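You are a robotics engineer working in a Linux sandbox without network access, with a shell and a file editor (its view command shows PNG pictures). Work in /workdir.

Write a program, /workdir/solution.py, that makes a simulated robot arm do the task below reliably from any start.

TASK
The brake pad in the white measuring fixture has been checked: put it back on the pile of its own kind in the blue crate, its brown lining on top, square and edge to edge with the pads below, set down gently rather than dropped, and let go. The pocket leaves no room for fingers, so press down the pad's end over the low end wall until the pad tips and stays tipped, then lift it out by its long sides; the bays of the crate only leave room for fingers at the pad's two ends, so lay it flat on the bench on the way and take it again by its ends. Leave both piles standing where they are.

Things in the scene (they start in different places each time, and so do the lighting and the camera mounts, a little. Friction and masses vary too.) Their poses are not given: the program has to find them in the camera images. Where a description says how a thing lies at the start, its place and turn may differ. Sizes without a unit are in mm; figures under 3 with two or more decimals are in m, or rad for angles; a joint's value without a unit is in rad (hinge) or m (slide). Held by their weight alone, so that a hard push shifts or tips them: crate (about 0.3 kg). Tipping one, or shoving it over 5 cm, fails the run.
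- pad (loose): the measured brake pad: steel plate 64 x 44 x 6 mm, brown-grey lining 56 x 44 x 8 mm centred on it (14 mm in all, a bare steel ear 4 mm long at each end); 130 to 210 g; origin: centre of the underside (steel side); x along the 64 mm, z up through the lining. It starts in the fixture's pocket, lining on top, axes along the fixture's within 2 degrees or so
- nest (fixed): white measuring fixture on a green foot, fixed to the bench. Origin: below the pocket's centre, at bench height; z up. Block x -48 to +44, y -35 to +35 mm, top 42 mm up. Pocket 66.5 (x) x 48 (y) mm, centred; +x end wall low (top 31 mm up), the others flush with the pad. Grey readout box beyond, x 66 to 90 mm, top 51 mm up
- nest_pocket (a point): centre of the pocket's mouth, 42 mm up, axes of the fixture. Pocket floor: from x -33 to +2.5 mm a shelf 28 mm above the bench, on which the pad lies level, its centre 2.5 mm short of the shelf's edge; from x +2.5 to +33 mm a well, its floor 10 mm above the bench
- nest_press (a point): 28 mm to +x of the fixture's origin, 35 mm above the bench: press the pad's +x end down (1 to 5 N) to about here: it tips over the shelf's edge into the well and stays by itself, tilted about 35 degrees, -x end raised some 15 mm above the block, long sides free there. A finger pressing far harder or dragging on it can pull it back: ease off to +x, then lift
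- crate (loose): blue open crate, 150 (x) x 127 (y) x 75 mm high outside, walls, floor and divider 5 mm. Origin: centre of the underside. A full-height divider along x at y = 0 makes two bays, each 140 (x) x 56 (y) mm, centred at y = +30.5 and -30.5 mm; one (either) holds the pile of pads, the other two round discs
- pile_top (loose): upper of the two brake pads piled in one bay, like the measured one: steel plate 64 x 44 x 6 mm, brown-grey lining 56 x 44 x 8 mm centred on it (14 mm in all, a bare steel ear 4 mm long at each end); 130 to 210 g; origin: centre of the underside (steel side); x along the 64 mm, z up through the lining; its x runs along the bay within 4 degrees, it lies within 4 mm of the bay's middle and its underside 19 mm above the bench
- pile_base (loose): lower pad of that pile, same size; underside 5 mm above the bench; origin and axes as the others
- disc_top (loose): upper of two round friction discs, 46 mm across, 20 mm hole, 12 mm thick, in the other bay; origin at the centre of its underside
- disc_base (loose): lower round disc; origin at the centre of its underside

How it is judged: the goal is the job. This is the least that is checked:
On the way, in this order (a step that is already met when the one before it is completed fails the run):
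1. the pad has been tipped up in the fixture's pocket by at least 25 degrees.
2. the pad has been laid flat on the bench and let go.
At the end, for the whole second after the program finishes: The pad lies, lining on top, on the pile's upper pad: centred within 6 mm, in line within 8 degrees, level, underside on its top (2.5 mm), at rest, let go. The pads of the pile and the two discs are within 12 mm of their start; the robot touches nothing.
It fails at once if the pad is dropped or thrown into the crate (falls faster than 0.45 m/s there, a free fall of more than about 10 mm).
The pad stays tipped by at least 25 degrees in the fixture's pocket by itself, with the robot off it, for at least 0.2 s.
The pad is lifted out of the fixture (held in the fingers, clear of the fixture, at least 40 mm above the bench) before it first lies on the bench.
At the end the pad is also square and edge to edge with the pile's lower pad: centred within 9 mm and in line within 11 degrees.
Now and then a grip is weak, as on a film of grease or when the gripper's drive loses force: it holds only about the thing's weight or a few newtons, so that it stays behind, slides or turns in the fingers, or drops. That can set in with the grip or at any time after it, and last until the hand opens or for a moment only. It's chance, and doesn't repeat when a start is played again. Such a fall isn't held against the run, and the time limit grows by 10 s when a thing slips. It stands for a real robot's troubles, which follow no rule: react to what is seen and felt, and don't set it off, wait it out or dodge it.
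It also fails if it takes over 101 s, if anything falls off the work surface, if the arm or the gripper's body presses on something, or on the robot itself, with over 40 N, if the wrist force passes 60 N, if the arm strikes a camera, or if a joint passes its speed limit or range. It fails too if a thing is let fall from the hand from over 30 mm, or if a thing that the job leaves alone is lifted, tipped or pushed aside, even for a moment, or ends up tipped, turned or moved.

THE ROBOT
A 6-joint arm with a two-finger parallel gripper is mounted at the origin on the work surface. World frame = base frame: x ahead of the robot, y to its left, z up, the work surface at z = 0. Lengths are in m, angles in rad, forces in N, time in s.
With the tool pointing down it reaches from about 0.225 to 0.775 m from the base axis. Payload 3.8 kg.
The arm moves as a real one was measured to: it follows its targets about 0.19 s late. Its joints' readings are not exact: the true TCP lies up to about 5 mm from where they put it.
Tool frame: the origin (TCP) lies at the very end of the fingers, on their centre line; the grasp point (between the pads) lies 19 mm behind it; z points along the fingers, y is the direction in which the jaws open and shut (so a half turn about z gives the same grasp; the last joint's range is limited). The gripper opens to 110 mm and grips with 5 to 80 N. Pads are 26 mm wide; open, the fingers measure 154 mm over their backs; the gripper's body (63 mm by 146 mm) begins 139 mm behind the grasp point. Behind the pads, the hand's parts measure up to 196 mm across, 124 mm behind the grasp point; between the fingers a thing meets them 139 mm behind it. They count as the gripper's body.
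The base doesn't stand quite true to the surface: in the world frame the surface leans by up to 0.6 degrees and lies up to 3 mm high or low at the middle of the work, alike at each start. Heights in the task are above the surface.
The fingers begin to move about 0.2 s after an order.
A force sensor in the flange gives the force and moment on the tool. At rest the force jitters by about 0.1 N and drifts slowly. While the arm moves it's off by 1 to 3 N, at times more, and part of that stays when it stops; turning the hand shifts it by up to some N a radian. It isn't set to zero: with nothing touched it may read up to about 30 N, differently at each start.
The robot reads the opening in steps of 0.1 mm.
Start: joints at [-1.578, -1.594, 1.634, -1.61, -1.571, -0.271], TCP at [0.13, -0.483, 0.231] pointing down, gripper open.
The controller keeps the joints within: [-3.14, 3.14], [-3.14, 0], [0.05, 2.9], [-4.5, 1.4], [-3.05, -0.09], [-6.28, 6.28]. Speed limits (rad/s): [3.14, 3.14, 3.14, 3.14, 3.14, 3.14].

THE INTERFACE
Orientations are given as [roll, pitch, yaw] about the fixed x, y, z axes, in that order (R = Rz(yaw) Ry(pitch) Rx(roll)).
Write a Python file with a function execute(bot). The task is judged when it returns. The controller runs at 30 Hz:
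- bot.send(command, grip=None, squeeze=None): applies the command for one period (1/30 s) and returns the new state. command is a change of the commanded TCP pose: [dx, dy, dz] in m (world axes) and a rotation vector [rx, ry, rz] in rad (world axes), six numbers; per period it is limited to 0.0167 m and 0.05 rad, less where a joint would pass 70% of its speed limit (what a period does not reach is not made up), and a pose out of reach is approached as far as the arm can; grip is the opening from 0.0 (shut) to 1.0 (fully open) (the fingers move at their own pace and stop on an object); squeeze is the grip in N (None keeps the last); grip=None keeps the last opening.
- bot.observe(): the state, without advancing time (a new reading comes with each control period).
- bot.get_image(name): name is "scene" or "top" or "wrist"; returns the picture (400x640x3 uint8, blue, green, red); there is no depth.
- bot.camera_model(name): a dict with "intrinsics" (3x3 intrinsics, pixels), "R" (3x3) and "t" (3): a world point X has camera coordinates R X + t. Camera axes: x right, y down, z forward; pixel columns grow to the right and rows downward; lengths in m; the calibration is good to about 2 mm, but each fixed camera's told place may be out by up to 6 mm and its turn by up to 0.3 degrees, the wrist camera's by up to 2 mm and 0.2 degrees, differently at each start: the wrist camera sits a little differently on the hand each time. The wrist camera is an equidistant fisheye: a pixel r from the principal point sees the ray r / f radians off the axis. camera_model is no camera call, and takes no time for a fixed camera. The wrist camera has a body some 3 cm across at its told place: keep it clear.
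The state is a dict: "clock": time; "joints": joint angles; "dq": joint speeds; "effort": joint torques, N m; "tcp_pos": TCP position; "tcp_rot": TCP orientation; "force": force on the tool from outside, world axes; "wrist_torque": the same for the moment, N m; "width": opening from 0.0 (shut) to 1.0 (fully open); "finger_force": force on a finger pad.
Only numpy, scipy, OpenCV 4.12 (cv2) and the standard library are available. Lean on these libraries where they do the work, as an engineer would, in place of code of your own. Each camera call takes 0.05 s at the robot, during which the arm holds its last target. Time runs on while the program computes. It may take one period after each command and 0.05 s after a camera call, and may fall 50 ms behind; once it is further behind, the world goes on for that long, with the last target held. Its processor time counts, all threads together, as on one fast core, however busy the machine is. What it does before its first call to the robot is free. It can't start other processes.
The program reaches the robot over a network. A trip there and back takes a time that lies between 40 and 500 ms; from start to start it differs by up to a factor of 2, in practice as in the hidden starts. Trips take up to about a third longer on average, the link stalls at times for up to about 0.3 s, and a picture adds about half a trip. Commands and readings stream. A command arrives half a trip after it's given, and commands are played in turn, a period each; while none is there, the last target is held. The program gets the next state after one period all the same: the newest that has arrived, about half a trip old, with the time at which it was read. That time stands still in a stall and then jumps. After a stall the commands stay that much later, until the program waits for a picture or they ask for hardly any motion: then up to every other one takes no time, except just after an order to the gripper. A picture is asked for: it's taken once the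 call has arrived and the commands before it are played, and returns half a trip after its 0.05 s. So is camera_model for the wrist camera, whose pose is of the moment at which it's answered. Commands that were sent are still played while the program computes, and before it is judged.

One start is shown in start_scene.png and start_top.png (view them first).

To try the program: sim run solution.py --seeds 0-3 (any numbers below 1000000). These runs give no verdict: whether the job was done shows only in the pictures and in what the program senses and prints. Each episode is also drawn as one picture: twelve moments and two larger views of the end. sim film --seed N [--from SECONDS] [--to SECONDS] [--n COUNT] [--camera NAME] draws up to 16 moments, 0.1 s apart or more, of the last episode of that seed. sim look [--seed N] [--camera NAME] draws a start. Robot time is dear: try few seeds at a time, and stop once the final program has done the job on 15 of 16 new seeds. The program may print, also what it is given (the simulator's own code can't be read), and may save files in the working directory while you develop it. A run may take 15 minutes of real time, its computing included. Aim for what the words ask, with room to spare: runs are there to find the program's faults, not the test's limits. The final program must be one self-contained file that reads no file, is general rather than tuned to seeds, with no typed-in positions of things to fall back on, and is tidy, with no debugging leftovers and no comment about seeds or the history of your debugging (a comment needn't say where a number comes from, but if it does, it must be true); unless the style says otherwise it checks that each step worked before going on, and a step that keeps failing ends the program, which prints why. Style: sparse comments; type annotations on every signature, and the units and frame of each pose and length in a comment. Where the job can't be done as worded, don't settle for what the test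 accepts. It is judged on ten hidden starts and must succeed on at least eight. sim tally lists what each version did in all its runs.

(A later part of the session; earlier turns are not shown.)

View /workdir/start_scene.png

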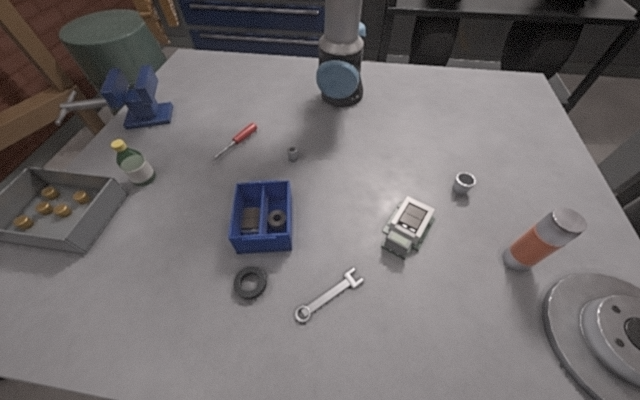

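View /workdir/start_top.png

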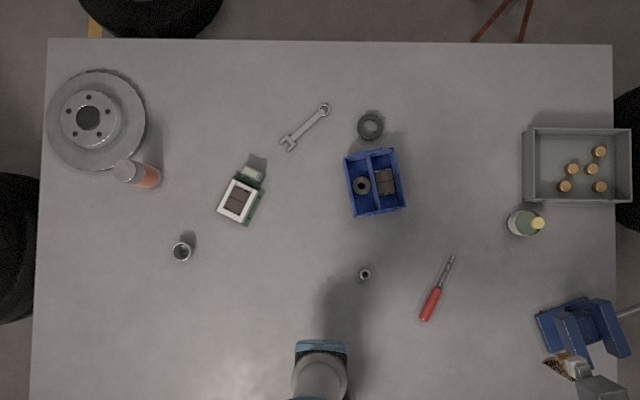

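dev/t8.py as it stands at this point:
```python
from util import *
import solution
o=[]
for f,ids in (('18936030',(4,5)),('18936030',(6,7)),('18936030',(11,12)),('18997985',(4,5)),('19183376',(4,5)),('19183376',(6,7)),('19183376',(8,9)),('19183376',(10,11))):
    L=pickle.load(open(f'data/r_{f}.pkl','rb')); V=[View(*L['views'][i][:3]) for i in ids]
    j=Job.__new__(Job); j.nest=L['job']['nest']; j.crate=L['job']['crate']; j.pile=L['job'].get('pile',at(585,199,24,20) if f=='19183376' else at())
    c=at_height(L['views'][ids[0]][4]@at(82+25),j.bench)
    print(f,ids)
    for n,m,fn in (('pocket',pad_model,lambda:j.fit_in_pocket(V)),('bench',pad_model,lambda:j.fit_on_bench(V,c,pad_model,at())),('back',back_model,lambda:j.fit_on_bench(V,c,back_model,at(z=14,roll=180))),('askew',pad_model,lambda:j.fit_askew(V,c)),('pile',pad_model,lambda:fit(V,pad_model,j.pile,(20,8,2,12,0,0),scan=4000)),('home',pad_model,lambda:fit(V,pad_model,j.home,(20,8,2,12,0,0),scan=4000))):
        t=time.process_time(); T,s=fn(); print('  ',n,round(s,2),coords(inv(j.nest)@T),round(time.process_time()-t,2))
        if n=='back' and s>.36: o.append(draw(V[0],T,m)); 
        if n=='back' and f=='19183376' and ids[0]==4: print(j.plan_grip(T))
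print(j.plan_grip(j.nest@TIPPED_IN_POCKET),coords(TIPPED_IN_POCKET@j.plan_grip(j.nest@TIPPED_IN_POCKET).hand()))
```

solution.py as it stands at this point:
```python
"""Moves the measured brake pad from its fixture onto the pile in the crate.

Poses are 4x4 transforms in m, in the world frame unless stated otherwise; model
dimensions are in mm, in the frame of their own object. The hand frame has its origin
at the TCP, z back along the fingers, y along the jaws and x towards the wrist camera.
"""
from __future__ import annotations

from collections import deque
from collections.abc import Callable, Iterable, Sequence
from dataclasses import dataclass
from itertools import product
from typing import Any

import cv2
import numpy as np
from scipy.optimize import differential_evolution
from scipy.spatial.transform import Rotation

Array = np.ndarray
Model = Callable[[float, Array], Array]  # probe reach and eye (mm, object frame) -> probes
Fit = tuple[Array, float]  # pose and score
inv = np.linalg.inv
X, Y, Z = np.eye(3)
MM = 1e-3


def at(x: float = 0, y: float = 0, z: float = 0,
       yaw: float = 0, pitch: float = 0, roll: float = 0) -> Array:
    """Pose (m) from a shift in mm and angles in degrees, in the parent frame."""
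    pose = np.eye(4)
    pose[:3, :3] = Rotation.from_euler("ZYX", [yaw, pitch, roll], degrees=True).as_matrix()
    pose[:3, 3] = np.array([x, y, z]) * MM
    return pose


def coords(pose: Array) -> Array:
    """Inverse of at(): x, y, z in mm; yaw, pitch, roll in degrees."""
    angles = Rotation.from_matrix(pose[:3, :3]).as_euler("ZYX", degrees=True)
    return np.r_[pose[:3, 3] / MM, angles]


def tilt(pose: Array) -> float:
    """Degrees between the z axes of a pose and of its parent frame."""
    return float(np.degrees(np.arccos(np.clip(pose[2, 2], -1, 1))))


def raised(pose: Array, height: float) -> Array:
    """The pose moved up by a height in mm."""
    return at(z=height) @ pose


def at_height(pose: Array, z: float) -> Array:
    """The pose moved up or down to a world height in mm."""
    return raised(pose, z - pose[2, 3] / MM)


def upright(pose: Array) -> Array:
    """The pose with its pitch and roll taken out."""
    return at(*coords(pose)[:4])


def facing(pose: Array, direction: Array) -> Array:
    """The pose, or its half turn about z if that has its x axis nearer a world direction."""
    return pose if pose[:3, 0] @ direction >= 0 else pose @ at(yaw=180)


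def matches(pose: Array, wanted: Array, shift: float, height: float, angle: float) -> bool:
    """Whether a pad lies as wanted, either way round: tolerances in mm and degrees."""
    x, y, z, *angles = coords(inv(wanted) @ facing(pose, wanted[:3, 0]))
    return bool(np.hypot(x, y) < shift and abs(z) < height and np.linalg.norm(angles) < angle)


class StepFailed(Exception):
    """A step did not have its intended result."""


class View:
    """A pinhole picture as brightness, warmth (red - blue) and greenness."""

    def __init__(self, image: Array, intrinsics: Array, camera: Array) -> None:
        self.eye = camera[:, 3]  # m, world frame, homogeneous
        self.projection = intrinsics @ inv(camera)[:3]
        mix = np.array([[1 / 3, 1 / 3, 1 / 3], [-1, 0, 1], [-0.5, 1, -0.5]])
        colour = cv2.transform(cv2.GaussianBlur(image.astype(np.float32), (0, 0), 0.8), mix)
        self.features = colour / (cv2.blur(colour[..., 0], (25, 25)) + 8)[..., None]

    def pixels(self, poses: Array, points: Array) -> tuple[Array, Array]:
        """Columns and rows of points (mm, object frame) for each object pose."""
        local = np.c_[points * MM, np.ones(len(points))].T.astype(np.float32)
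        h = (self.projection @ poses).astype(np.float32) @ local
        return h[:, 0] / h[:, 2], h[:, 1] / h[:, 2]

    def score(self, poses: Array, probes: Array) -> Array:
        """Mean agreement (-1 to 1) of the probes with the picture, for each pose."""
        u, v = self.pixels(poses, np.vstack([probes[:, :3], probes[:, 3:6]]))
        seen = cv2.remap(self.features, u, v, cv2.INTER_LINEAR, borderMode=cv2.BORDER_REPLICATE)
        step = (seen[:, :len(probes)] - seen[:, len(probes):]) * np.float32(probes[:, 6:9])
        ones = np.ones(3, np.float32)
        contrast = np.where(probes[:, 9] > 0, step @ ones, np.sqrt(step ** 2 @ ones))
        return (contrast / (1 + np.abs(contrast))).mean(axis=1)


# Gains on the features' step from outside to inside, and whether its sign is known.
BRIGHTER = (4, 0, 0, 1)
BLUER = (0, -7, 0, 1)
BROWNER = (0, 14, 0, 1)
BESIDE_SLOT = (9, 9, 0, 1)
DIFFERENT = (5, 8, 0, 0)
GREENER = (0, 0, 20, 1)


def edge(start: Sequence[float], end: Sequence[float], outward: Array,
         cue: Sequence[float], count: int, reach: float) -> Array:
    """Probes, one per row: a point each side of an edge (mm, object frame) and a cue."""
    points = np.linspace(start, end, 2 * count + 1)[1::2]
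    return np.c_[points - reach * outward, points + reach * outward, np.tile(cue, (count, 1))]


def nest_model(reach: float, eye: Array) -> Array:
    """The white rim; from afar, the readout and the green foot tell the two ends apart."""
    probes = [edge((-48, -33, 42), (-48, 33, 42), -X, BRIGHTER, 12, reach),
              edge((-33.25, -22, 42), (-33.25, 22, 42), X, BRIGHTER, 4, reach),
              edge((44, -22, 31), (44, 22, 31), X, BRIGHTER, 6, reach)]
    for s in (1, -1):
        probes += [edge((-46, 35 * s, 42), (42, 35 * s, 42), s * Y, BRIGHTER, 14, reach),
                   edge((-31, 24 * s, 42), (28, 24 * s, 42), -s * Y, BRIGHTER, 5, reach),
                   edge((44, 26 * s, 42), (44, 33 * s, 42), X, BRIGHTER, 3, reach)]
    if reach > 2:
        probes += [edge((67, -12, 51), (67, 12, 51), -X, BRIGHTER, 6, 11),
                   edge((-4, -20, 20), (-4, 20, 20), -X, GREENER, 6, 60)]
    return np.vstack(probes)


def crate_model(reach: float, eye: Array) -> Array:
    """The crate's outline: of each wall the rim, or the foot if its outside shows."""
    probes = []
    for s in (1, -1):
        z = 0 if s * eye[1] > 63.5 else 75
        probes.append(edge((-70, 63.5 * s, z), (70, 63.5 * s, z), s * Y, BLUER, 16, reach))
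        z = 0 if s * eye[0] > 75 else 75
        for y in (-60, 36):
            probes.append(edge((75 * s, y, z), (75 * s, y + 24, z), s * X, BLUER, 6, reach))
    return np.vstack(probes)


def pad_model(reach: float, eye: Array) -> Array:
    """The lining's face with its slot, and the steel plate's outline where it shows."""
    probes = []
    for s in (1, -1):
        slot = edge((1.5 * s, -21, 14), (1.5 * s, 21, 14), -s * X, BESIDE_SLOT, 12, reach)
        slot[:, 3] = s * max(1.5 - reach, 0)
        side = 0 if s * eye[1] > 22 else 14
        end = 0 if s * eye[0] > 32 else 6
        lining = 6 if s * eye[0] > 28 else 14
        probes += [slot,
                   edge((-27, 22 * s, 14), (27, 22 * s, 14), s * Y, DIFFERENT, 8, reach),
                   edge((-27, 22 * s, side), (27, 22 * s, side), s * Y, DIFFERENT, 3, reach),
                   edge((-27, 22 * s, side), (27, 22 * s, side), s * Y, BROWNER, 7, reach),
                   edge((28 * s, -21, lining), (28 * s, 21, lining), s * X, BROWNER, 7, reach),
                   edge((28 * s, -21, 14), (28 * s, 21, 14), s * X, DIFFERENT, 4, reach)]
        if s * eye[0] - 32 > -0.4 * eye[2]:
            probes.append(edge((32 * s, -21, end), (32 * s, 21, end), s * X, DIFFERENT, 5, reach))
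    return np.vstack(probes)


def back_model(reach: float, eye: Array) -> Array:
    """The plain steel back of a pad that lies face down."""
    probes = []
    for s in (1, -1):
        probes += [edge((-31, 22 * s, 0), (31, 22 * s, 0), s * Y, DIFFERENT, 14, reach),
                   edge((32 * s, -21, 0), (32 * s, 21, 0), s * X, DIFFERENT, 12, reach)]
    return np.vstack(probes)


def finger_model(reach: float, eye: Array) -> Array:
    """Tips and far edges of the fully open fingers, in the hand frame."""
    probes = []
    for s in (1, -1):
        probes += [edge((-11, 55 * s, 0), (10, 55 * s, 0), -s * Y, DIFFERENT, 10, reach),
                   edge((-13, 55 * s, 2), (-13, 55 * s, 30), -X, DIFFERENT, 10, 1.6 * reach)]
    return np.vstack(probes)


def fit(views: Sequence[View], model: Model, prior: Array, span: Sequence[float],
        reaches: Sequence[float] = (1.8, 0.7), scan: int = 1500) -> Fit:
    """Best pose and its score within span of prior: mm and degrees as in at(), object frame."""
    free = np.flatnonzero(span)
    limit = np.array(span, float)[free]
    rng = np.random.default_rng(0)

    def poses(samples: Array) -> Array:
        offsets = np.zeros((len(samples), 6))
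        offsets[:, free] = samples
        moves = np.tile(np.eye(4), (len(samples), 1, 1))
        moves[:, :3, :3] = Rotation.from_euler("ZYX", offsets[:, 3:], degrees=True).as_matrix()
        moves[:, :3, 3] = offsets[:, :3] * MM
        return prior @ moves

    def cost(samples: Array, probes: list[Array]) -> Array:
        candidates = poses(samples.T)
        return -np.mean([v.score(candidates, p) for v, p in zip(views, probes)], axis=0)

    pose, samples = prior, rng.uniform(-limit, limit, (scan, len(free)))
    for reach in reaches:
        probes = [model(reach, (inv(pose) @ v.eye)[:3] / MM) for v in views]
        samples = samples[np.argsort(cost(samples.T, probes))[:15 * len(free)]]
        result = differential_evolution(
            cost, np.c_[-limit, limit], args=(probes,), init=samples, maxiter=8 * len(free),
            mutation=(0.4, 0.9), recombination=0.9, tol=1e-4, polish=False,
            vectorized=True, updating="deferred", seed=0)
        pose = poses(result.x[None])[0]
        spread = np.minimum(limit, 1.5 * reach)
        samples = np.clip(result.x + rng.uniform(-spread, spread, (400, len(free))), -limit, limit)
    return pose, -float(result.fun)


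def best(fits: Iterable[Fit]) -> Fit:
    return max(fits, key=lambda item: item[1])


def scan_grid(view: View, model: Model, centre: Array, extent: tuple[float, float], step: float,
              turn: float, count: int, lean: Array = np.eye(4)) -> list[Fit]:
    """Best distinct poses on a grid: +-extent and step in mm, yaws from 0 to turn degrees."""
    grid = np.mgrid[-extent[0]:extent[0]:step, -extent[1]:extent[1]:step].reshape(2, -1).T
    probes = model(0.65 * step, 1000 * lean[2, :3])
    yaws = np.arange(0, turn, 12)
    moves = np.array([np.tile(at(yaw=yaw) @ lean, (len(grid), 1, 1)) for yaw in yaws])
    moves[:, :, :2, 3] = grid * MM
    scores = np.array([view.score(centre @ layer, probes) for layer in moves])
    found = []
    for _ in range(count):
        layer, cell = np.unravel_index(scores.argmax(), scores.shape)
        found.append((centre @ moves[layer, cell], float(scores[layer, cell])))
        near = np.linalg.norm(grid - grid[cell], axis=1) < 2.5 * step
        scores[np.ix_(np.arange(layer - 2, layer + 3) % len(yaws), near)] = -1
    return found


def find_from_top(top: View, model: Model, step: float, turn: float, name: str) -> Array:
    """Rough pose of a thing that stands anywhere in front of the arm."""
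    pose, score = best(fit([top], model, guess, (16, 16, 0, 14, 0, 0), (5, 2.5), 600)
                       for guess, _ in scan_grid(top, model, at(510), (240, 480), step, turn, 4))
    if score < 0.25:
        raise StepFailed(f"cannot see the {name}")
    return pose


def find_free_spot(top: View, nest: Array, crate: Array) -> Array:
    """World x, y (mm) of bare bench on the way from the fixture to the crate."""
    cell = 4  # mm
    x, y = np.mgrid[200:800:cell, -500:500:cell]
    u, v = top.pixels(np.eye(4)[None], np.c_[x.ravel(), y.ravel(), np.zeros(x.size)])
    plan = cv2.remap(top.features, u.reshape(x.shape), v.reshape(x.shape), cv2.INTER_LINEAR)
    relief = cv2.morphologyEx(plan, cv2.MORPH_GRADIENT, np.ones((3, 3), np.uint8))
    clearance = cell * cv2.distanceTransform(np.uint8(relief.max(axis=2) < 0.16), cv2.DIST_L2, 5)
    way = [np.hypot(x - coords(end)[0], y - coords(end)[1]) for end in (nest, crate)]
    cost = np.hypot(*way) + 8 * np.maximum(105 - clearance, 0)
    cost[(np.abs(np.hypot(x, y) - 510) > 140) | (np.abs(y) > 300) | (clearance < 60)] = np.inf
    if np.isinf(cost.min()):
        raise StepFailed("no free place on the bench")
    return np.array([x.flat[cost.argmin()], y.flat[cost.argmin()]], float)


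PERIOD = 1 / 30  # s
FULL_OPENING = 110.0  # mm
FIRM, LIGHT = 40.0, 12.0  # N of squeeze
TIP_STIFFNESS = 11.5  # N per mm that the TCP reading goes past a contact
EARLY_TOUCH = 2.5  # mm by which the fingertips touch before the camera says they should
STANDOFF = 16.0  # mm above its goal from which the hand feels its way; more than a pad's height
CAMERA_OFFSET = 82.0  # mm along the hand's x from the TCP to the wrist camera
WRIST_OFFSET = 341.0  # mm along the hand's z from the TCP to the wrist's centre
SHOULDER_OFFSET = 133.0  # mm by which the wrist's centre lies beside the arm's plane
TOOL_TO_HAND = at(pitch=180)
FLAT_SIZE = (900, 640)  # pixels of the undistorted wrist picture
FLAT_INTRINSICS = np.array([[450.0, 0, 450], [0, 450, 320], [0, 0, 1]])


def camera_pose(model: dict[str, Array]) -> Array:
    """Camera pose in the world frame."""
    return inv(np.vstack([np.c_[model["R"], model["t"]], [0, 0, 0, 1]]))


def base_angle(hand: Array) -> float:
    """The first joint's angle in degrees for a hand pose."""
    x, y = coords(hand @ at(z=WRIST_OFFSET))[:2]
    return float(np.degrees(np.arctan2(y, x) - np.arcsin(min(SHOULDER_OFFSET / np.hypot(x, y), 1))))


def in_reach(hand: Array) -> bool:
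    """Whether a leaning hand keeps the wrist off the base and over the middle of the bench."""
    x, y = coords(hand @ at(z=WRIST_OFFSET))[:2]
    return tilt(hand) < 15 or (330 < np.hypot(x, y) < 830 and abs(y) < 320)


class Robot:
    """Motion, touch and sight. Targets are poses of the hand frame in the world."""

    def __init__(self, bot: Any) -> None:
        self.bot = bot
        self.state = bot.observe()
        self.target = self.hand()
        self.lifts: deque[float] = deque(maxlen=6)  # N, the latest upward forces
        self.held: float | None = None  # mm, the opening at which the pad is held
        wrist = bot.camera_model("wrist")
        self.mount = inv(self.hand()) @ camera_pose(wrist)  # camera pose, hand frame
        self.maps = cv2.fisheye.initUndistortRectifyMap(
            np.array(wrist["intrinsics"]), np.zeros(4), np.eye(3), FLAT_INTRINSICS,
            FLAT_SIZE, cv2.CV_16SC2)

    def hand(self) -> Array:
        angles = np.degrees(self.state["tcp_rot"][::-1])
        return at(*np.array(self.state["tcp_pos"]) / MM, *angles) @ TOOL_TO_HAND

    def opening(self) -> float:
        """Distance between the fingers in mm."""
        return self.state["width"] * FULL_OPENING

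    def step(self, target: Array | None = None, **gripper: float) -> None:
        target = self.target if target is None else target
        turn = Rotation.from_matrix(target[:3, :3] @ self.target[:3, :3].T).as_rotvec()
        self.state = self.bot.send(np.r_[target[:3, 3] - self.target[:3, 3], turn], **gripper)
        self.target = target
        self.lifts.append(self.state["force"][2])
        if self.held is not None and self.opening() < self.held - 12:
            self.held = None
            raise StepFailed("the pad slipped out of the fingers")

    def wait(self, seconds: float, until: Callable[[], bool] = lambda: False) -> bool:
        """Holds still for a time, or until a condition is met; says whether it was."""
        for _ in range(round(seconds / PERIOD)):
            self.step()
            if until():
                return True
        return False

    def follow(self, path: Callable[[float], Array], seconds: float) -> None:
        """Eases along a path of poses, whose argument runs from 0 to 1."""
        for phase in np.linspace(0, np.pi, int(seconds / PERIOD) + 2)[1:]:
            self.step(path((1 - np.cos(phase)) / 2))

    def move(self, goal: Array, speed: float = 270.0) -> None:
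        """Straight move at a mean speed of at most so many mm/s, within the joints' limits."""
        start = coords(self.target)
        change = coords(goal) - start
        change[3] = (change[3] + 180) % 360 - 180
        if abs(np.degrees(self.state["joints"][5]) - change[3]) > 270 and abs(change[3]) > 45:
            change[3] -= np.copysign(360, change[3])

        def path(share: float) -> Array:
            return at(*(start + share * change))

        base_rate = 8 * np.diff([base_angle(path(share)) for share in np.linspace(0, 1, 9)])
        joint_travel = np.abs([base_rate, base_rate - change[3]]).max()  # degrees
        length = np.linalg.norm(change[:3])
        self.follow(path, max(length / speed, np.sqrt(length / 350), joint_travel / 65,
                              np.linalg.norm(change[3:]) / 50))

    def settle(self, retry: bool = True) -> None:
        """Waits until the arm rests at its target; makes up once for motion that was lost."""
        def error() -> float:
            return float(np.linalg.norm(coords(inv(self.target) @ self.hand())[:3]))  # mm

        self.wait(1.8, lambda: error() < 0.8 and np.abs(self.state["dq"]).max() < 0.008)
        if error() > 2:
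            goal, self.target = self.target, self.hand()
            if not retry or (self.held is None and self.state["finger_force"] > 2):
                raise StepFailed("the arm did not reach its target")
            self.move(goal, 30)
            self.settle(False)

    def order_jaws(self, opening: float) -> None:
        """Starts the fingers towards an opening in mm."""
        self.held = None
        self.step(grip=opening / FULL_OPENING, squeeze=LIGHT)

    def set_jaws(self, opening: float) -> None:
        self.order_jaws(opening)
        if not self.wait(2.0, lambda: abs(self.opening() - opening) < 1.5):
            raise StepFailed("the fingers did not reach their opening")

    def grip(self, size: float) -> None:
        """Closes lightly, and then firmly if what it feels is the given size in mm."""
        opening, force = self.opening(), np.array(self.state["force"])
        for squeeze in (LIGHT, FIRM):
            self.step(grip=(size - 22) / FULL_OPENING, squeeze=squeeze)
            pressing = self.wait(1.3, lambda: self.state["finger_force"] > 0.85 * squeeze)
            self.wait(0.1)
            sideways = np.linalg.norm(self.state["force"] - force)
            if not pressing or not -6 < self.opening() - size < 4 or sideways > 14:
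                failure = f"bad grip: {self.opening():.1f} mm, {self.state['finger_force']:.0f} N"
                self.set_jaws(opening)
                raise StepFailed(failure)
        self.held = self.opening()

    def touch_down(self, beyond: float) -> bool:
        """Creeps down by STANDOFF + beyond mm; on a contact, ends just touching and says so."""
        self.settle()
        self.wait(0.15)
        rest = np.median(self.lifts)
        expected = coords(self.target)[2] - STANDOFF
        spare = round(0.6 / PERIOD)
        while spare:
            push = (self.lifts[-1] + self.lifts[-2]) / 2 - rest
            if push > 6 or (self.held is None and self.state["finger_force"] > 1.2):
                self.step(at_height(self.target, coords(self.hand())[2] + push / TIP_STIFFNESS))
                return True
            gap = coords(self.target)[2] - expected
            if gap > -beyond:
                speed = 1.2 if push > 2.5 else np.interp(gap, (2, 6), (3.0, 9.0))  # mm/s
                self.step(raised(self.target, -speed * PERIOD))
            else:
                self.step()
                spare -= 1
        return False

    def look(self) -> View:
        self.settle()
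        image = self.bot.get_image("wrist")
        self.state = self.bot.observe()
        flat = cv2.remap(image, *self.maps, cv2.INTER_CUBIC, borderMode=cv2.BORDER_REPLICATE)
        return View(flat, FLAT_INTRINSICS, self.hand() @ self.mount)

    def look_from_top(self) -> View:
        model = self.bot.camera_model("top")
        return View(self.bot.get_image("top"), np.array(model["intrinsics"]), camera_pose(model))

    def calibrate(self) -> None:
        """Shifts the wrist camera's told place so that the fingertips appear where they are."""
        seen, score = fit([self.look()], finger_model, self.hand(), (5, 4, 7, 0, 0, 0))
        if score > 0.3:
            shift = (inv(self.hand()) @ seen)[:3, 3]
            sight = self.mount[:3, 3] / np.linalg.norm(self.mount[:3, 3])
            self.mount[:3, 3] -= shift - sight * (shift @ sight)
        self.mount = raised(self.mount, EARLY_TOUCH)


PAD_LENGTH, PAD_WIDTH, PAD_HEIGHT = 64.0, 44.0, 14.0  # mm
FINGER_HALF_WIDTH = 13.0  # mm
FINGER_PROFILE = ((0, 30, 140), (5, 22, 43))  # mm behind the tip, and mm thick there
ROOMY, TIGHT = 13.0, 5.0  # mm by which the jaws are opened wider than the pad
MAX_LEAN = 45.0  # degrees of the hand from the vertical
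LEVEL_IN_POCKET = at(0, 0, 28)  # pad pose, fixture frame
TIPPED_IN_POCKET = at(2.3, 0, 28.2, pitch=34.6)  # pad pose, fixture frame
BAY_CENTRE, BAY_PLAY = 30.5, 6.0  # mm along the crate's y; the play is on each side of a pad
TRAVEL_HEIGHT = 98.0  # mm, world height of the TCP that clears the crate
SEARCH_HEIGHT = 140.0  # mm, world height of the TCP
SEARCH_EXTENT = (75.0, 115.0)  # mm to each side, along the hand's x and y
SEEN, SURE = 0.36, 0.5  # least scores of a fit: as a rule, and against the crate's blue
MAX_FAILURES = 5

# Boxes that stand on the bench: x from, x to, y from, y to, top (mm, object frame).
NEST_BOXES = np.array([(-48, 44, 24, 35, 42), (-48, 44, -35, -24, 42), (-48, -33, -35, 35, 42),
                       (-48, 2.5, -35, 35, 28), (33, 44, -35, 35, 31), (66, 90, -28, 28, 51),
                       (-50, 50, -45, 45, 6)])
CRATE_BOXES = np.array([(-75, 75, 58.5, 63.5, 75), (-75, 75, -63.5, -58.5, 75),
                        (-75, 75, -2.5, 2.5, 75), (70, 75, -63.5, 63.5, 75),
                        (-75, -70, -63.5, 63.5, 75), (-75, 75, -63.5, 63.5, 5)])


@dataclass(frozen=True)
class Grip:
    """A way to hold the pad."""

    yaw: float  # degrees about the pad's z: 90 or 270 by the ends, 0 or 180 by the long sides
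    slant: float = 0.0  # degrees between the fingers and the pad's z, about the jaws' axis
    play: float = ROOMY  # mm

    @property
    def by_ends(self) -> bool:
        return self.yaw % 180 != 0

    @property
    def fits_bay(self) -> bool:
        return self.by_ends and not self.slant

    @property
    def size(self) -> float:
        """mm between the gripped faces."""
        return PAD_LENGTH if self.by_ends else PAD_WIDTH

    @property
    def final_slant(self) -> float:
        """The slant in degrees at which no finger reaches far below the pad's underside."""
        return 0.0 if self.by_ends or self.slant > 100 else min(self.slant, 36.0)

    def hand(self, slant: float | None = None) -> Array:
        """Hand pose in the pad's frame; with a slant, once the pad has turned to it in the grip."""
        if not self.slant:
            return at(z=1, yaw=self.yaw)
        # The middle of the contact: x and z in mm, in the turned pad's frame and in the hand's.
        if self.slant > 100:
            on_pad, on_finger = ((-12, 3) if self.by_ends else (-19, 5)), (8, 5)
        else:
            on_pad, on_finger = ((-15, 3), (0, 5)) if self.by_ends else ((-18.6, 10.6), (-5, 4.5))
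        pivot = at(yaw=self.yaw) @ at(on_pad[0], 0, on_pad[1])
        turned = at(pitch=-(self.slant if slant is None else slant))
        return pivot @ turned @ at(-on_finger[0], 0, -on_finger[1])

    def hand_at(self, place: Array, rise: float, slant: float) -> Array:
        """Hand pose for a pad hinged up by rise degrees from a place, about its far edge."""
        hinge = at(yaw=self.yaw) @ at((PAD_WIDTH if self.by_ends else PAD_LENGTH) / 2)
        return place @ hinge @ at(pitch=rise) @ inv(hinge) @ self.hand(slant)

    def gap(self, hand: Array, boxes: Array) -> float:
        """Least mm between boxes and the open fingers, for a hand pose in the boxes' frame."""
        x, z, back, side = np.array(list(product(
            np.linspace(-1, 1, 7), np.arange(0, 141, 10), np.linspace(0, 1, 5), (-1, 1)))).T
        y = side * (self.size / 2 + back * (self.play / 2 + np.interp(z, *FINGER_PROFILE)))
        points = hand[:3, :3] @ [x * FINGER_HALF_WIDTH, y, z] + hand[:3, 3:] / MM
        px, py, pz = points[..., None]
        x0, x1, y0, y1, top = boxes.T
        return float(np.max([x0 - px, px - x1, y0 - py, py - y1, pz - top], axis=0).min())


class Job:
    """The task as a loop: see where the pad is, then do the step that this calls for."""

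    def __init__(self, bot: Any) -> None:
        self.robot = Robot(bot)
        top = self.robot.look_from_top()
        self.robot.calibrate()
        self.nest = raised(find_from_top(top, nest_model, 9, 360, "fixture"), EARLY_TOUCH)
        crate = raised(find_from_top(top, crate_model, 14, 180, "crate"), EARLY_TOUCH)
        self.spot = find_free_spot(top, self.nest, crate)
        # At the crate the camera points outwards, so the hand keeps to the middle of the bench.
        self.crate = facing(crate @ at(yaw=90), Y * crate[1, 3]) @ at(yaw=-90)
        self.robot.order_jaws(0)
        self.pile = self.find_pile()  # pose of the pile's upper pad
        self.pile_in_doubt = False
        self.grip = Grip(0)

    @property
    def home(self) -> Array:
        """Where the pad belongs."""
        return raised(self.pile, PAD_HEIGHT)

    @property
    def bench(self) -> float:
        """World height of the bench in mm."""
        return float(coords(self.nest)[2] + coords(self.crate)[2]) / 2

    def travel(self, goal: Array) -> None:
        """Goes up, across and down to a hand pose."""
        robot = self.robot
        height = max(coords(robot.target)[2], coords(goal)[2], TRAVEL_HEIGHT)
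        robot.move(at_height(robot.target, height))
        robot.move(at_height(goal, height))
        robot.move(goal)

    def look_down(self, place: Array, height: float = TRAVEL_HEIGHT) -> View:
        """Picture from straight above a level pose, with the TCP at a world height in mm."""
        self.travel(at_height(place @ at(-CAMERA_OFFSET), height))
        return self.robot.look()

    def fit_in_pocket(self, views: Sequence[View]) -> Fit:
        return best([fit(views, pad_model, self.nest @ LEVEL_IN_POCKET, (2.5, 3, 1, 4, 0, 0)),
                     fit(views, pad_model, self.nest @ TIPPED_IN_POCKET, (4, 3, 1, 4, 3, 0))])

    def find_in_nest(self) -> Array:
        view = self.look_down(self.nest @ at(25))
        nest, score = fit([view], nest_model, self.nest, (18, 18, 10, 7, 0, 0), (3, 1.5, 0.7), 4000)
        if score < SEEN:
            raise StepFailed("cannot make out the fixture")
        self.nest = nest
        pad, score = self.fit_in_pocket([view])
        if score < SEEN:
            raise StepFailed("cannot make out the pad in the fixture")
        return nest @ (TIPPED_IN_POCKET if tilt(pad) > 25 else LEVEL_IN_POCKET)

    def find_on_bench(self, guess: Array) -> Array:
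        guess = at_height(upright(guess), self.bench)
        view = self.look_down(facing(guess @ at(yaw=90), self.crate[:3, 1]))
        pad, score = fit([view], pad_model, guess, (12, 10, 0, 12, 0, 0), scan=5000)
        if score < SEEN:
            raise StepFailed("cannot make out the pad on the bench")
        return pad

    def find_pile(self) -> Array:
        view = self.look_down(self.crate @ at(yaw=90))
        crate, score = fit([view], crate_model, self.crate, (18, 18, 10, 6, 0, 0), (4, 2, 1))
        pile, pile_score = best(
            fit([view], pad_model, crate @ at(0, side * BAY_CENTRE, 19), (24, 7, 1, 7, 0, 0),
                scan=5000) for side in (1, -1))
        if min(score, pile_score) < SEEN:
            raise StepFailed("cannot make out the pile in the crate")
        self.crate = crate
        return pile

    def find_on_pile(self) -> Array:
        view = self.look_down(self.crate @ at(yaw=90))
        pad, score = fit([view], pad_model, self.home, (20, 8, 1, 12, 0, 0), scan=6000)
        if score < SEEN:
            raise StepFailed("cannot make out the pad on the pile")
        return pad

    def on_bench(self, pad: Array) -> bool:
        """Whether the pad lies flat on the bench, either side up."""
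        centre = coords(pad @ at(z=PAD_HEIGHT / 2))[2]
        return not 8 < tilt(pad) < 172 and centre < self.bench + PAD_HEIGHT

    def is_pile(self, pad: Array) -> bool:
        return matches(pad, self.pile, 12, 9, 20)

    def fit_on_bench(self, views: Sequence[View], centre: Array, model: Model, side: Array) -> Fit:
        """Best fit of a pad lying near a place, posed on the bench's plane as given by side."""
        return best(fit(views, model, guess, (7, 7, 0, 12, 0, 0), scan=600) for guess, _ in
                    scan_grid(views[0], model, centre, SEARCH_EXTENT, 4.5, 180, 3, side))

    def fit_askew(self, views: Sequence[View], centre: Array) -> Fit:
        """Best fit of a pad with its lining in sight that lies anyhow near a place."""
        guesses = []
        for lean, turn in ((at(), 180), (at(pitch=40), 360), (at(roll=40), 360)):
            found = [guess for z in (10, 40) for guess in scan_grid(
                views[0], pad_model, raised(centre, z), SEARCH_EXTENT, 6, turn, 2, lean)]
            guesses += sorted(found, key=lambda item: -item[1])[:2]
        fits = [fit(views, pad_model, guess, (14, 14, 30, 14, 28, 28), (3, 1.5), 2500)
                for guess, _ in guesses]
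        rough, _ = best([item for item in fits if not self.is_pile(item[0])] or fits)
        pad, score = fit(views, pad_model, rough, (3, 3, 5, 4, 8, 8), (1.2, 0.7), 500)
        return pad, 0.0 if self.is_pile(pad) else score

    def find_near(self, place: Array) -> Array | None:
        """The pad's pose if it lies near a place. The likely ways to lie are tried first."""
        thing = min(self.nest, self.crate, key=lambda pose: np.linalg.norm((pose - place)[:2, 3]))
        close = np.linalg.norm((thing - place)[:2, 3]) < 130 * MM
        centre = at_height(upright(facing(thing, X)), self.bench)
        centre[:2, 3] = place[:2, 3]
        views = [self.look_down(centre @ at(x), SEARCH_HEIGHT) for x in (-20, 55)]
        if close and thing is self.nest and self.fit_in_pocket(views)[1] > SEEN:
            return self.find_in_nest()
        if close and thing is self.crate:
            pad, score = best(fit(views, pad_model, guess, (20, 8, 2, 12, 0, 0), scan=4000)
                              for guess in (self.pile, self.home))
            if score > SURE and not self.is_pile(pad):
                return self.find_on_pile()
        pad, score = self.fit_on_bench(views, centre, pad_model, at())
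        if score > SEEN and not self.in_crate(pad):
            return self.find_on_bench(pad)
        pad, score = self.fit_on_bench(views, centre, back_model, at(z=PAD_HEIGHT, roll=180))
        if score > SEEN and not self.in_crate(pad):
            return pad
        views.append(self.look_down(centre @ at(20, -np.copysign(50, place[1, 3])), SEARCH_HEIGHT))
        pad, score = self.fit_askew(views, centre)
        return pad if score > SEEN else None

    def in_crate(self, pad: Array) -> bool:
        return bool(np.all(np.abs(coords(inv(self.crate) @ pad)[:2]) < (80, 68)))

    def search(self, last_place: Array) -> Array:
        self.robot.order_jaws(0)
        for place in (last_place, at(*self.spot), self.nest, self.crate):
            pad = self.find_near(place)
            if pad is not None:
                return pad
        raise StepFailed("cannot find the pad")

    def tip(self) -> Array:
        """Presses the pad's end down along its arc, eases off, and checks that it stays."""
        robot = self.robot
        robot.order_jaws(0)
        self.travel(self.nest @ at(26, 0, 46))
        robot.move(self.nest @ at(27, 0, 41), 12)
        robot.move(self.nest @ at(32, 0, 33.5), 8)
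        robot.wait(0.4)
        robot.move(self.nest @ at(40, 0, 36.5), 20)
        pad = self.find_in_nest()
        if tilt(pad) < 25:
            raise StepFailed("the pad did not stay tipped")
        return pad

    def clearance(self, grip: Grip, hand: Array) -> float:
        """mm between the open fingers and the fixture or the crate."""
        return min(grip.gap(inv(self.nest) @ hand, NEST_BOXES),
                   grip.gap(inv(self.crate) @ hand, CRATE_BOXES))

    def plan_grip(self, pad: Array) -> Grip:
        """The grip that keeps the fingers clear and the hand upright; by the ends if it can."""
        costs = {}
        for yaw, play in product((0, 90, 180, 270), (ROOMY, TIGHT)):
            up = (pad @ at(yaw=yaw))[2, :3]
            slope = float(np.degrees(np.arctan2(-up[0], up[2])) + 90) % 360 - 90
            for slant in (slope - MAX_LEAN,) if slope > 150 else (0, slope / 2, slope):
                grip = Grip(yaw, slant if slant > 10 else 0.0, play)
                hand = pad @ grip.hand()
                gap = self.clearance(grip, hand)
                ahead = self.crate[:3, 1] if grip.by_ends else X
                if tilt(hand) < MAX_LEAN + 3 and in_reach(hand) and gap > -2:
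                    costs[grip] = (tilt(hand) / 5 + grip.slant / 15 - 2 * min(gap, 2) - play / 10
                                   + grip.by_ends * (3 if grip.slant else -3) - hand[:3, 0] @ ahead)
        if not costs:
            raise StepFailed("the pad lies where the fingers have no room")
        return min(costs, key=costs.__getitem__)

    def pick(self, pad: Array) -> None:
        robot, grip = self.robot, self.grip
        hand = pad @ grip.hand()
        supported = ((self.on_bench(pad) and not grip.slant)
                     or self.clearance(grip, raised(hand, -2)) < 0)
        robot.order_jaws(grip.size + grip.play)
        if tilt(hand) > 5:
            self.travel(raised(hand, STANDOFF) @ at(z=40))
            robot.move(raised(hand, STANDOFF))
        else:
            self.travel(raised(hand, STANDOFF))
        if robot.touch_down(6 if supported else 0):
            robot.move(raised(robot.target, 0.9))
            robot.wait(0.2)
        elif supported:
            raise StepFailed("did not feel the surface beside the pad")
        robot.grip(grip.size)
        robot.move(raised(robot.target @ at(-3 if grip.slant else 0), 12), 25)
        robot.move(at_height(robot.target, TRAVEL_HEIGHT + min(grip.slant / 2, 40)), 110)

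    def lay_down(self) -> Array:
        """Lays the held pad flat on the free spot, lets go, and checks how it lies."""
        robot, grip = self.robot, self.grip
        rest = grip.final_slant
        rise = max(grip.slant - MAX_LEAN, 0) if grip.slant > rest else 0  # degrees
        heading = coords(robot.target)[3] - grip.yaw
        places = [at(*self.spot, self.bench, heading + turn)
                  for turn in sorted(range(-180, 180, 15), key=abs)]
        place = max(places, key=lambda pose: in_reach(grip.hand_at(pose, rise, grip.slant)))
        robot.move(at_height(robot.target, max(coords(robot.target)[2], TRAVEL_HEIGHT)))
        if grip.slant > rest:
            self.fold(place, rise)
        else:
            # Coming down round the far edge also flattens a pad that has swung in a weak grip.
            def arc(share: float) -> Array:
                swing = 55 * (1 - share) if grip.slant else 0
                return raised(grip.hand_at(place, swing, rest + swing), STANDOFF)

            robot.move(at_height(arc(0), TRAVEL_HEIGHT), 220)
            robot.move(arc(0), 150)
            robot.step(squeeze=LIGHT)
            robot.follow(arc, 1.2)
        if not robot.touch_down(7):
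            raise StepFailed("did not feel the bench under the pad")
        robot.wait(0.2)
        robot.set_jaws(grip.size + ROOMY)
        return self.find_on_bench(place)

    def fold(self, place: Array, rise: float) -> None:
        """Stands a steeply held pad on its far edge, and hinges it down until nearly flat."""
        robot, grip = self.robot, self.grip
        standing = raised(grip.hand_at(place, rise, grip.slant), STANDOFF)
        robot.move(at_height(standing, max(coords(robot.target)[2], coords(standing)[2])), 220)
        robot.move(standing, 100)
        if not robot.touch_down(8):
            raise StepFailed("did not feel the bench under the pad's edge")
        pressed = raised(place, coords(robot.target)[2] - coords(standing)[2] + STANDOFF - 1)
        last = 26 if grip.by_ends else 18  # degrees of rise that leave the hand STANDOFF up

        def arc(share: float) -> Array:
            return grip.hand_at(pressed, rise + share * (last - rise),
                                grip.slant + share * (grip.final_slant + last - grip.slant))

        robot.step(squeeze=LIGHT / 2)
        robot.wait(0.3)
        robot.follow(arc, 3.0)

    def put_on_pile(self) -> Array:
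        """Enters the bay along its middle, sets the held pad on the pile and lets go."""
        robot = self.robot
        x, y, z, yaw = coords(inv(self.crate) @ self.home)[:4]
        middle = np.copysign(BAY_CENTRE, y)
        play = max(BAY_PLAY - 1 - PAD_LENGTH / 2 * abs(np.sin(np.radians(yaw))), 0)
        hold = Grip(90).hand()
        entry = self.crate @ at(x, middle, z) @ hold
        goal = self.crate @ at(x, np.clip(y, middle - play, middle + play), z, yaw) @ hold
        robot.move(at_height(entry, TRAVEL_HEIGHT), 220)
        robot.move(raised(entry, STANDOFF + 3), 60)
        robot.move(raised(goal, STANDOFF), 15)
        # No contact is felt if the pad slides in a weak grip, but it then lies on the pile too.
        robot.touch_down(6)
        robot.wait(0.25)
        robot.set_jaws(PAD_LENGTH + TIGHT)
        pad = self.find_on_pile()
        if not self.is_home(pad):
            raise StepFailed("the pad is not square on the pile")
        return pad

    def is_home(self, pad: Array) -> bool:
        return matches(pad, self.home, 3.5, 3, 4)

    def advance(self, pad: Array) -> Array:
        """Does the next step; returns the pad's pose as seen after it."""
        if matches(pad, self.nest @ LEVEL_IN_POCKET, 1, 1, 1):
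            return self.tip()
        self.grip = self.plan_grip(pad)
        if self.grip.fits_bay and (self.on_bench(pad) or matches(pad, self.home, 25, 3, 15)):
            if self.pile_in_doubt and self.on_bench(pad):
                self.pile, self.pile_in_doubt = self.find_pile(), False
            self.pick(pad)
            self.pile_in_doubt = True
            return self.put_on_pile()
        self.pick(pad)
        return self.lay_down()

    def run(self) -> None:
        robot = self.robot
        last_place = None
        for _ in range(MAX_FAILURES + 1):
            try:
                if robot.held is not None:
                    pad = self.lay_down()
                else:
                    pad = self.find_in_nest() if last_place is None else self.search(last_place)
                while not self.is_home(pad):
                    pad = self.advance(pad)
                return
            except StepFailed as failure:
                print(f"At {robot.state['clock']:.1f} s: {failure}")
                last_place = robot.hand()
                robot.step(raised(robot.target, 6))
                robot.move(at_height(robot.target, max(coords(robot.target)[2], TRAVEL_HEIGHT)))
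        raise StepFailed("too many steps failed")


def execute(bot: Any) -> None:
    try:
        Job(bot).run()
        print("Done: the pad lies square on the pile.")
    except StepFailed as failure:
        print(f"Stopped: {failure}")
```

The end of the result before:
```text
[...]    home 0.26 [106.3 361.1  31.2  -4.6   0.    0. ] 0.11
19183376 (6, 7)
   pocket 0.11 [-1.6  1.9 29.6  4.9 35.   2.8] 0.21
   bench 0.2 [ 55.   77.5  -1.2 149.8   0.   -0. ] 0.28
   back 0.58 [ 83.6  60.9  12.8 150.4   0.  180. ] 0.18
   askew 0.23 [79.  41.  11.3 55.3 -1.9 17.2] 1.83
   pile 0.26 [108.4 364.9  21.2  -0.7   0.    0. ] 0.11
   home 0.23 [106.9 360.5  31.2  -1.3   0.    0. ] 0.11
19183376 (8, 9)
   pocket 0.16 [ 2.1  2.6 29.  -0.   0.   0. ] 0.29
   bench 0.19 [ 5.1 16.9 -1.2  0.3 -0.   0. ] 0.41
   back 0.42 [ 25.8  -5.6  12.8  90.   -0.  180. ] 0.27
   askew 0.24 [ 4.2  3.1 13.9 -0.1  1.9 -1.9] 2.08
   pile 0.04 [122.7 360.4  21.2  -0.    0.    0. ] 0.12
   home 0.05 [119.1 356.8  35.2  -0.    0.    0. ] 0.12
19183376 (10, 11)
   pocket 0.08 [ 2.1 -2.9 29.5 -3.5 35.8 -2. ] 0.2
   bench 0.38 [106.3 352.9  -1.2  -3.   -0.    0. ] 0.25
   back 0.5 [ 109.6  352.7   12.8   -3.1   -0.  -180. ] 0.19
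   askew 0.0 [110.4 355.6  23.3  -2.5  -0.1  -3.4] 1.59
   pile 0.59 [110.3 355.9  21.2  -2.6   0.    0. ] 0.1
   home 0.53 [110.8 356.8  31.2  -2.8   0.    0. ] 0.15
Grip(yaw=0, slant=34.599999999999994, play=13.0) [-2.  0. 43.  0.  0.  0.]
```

```bash
cd /workdir; python3 - <<'E'
s=open('solution.py').read()
def rep(a,b):
    global s
    assert s.count(a)==1,(s.count(a),a)
    s=s.replace(a,b)
rep('''        contrast = np.where(probes[:, 9] > 0, step @ ones, np.sqrt(step ** 2 @ ones))
''','''        size, kind = np.sqrt(step ** 2 @ ones), probes[:, 9]
        contrast = np.select([kind > 0, kind < 0], [step @ ones, -size], size)
''')
rep("# Gains on the features' step from outside to inside, and whether its sign is known.","# Cues: gains on the features' step from outside to inside, then the kind of step that is\n# expected: 1 for one of that sign, 0 for any, -1 for none.")
rep("DIFFERENT = (5, 8, 0, 0)\n","DIFFERENT = (5, 8, 0, 0)\nALIKE = (3, 6, 6, -1)\n")
rep('''(32 * s, 21, 0), s * X, DIFFERENT, 12, reach)]''','''(32 * s, 21, 0), s * X, DIFFERENT, 12, reach),
                   edge((-26, 9 * s, 0), (26, 9 * s, 0), Y, ALIKE, 5, 9),
                   edge((14 * s, -16, 0), (14 * s, 16, 0), X, ALIKE, 4, 14)]''')
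rep('''        return best(fit(views, model, guess, (7, 7, 0, 12, 0, 0), scan=600) for guess, _ in
                    scan_grid(views[0], model, centre, SEARCH_EXTENT, 4.5, 180, 3, side))
''','''        guesses = scan_grid(views[0], model, centre, SEARCH_EXTENT, 4.5, 180, 12, side)
        free = [guess for guess, _ in guesses if not self.is_taken(guess)]
        return best([(centre, 0.0)] + [fit(views, model, guess, (7, 7, 0, 12, 0, 0), scan=600)
                                       for guess in free[:4]])
''')
rep('''    def in_crate(self, pad: Array) -> bool:
        return bool(np.all(np.abs(coords(inv(self.crate) @ pad)[:2]) < (80, 68)))

''','')
rep('''    def fit_on_bench(''','''    def is_taken(self, place: Array) -> bool:
        """Whether the fixture or the crate leaves no bench for a pad centred at a place."""
        return any(np.all(np.abs(coords(inv(thing) @ place)[:2]) < half_size) for thing, half_size
                   in ((self.nest @ at(21), (80, 48)), (self.crate, (88, 76))))

    def fit_on_bench(''')
s=s.replace(" and not self.in_crate(pad)","")
rep("SEEN, SURE = 0.36, 0.5","SEEN, SURE = 0.32, 0.45")
rep("        if min(score, pile_score) < SEEN:","        if min(score, pile_score) < SURE:")
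rep('''        if score < SEEN:
            raise StepFailed("cannot make out the pad on the pile")''','''        if score < SURE:
            raise StepFailed("cannot make out the pad on the pile")''')
open('solution.py','w').write(s)
E
OMP_NUM_THREADS=1 python3 dev/t8.py | grep -E "^1|bench|back"
```

```text
18936030 (4, 5)
   bench 0.0 [-5.2 -0.1 -0.   0.2  0.  -0. ] 0.21
   back 0.0 [-5.2 -0.1 -0.   0.2  0.  -0. ] 0.17
18936030 (6, 7)
   bench 0.0 [-29.   -0.4  -0.    0.2  -0.    0. ] 0.18
   back 0.0 [-29.   -0.4  -0.    0.2  -0.    0. ] 0.15
18936030 (11, 12)
   bench 0.39 [-238.8 -275.2   -0.     5.     0.     0. ] 0.43
   back 0.19 [-243.2 -275.7   14.     5.2    0.  -180. ] 0.25
18997985 (4, 5)
   bench 0.0 [ -0.1 -17.   -1.3   0.   -0.    0. ] 0.16
   back 0.0 [ -0.1 -17.   -1.3   0.   -0.    0. ] 0.15
19183376 (4, 5)
   bench 0.25 [112.2  44.2  -1.2 150.4   0.   -0. ] 0.37
   back 0.38 [ 83.2  60.8  12.8 150.5   0.  180. ] 0.46
19183376 (6, 7)
   bench 0.2 [ 55.   77.5  -1.2 149.8   0.   -0. ] 0.4
   back 0.37 [ 83.6  60.9  12.8 150.4   0.  180. ] 0.34
19183376 (8, 9)
   bench 0.0 [-0.   0.  -1.2  0.  -0.   0. ] 0.12
   back 0.0 [-0.   0.  -1.2  0.  -0.   0. ] 0.09
19183376 (10, 11)
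   bench 0.0 [116.8 393.3  -1.2  -3.4  -0.    0. ] 0.12
   back 0.0 [116.8 393.3  -1.2  -3.4  -0.    0. ] 0.1
```

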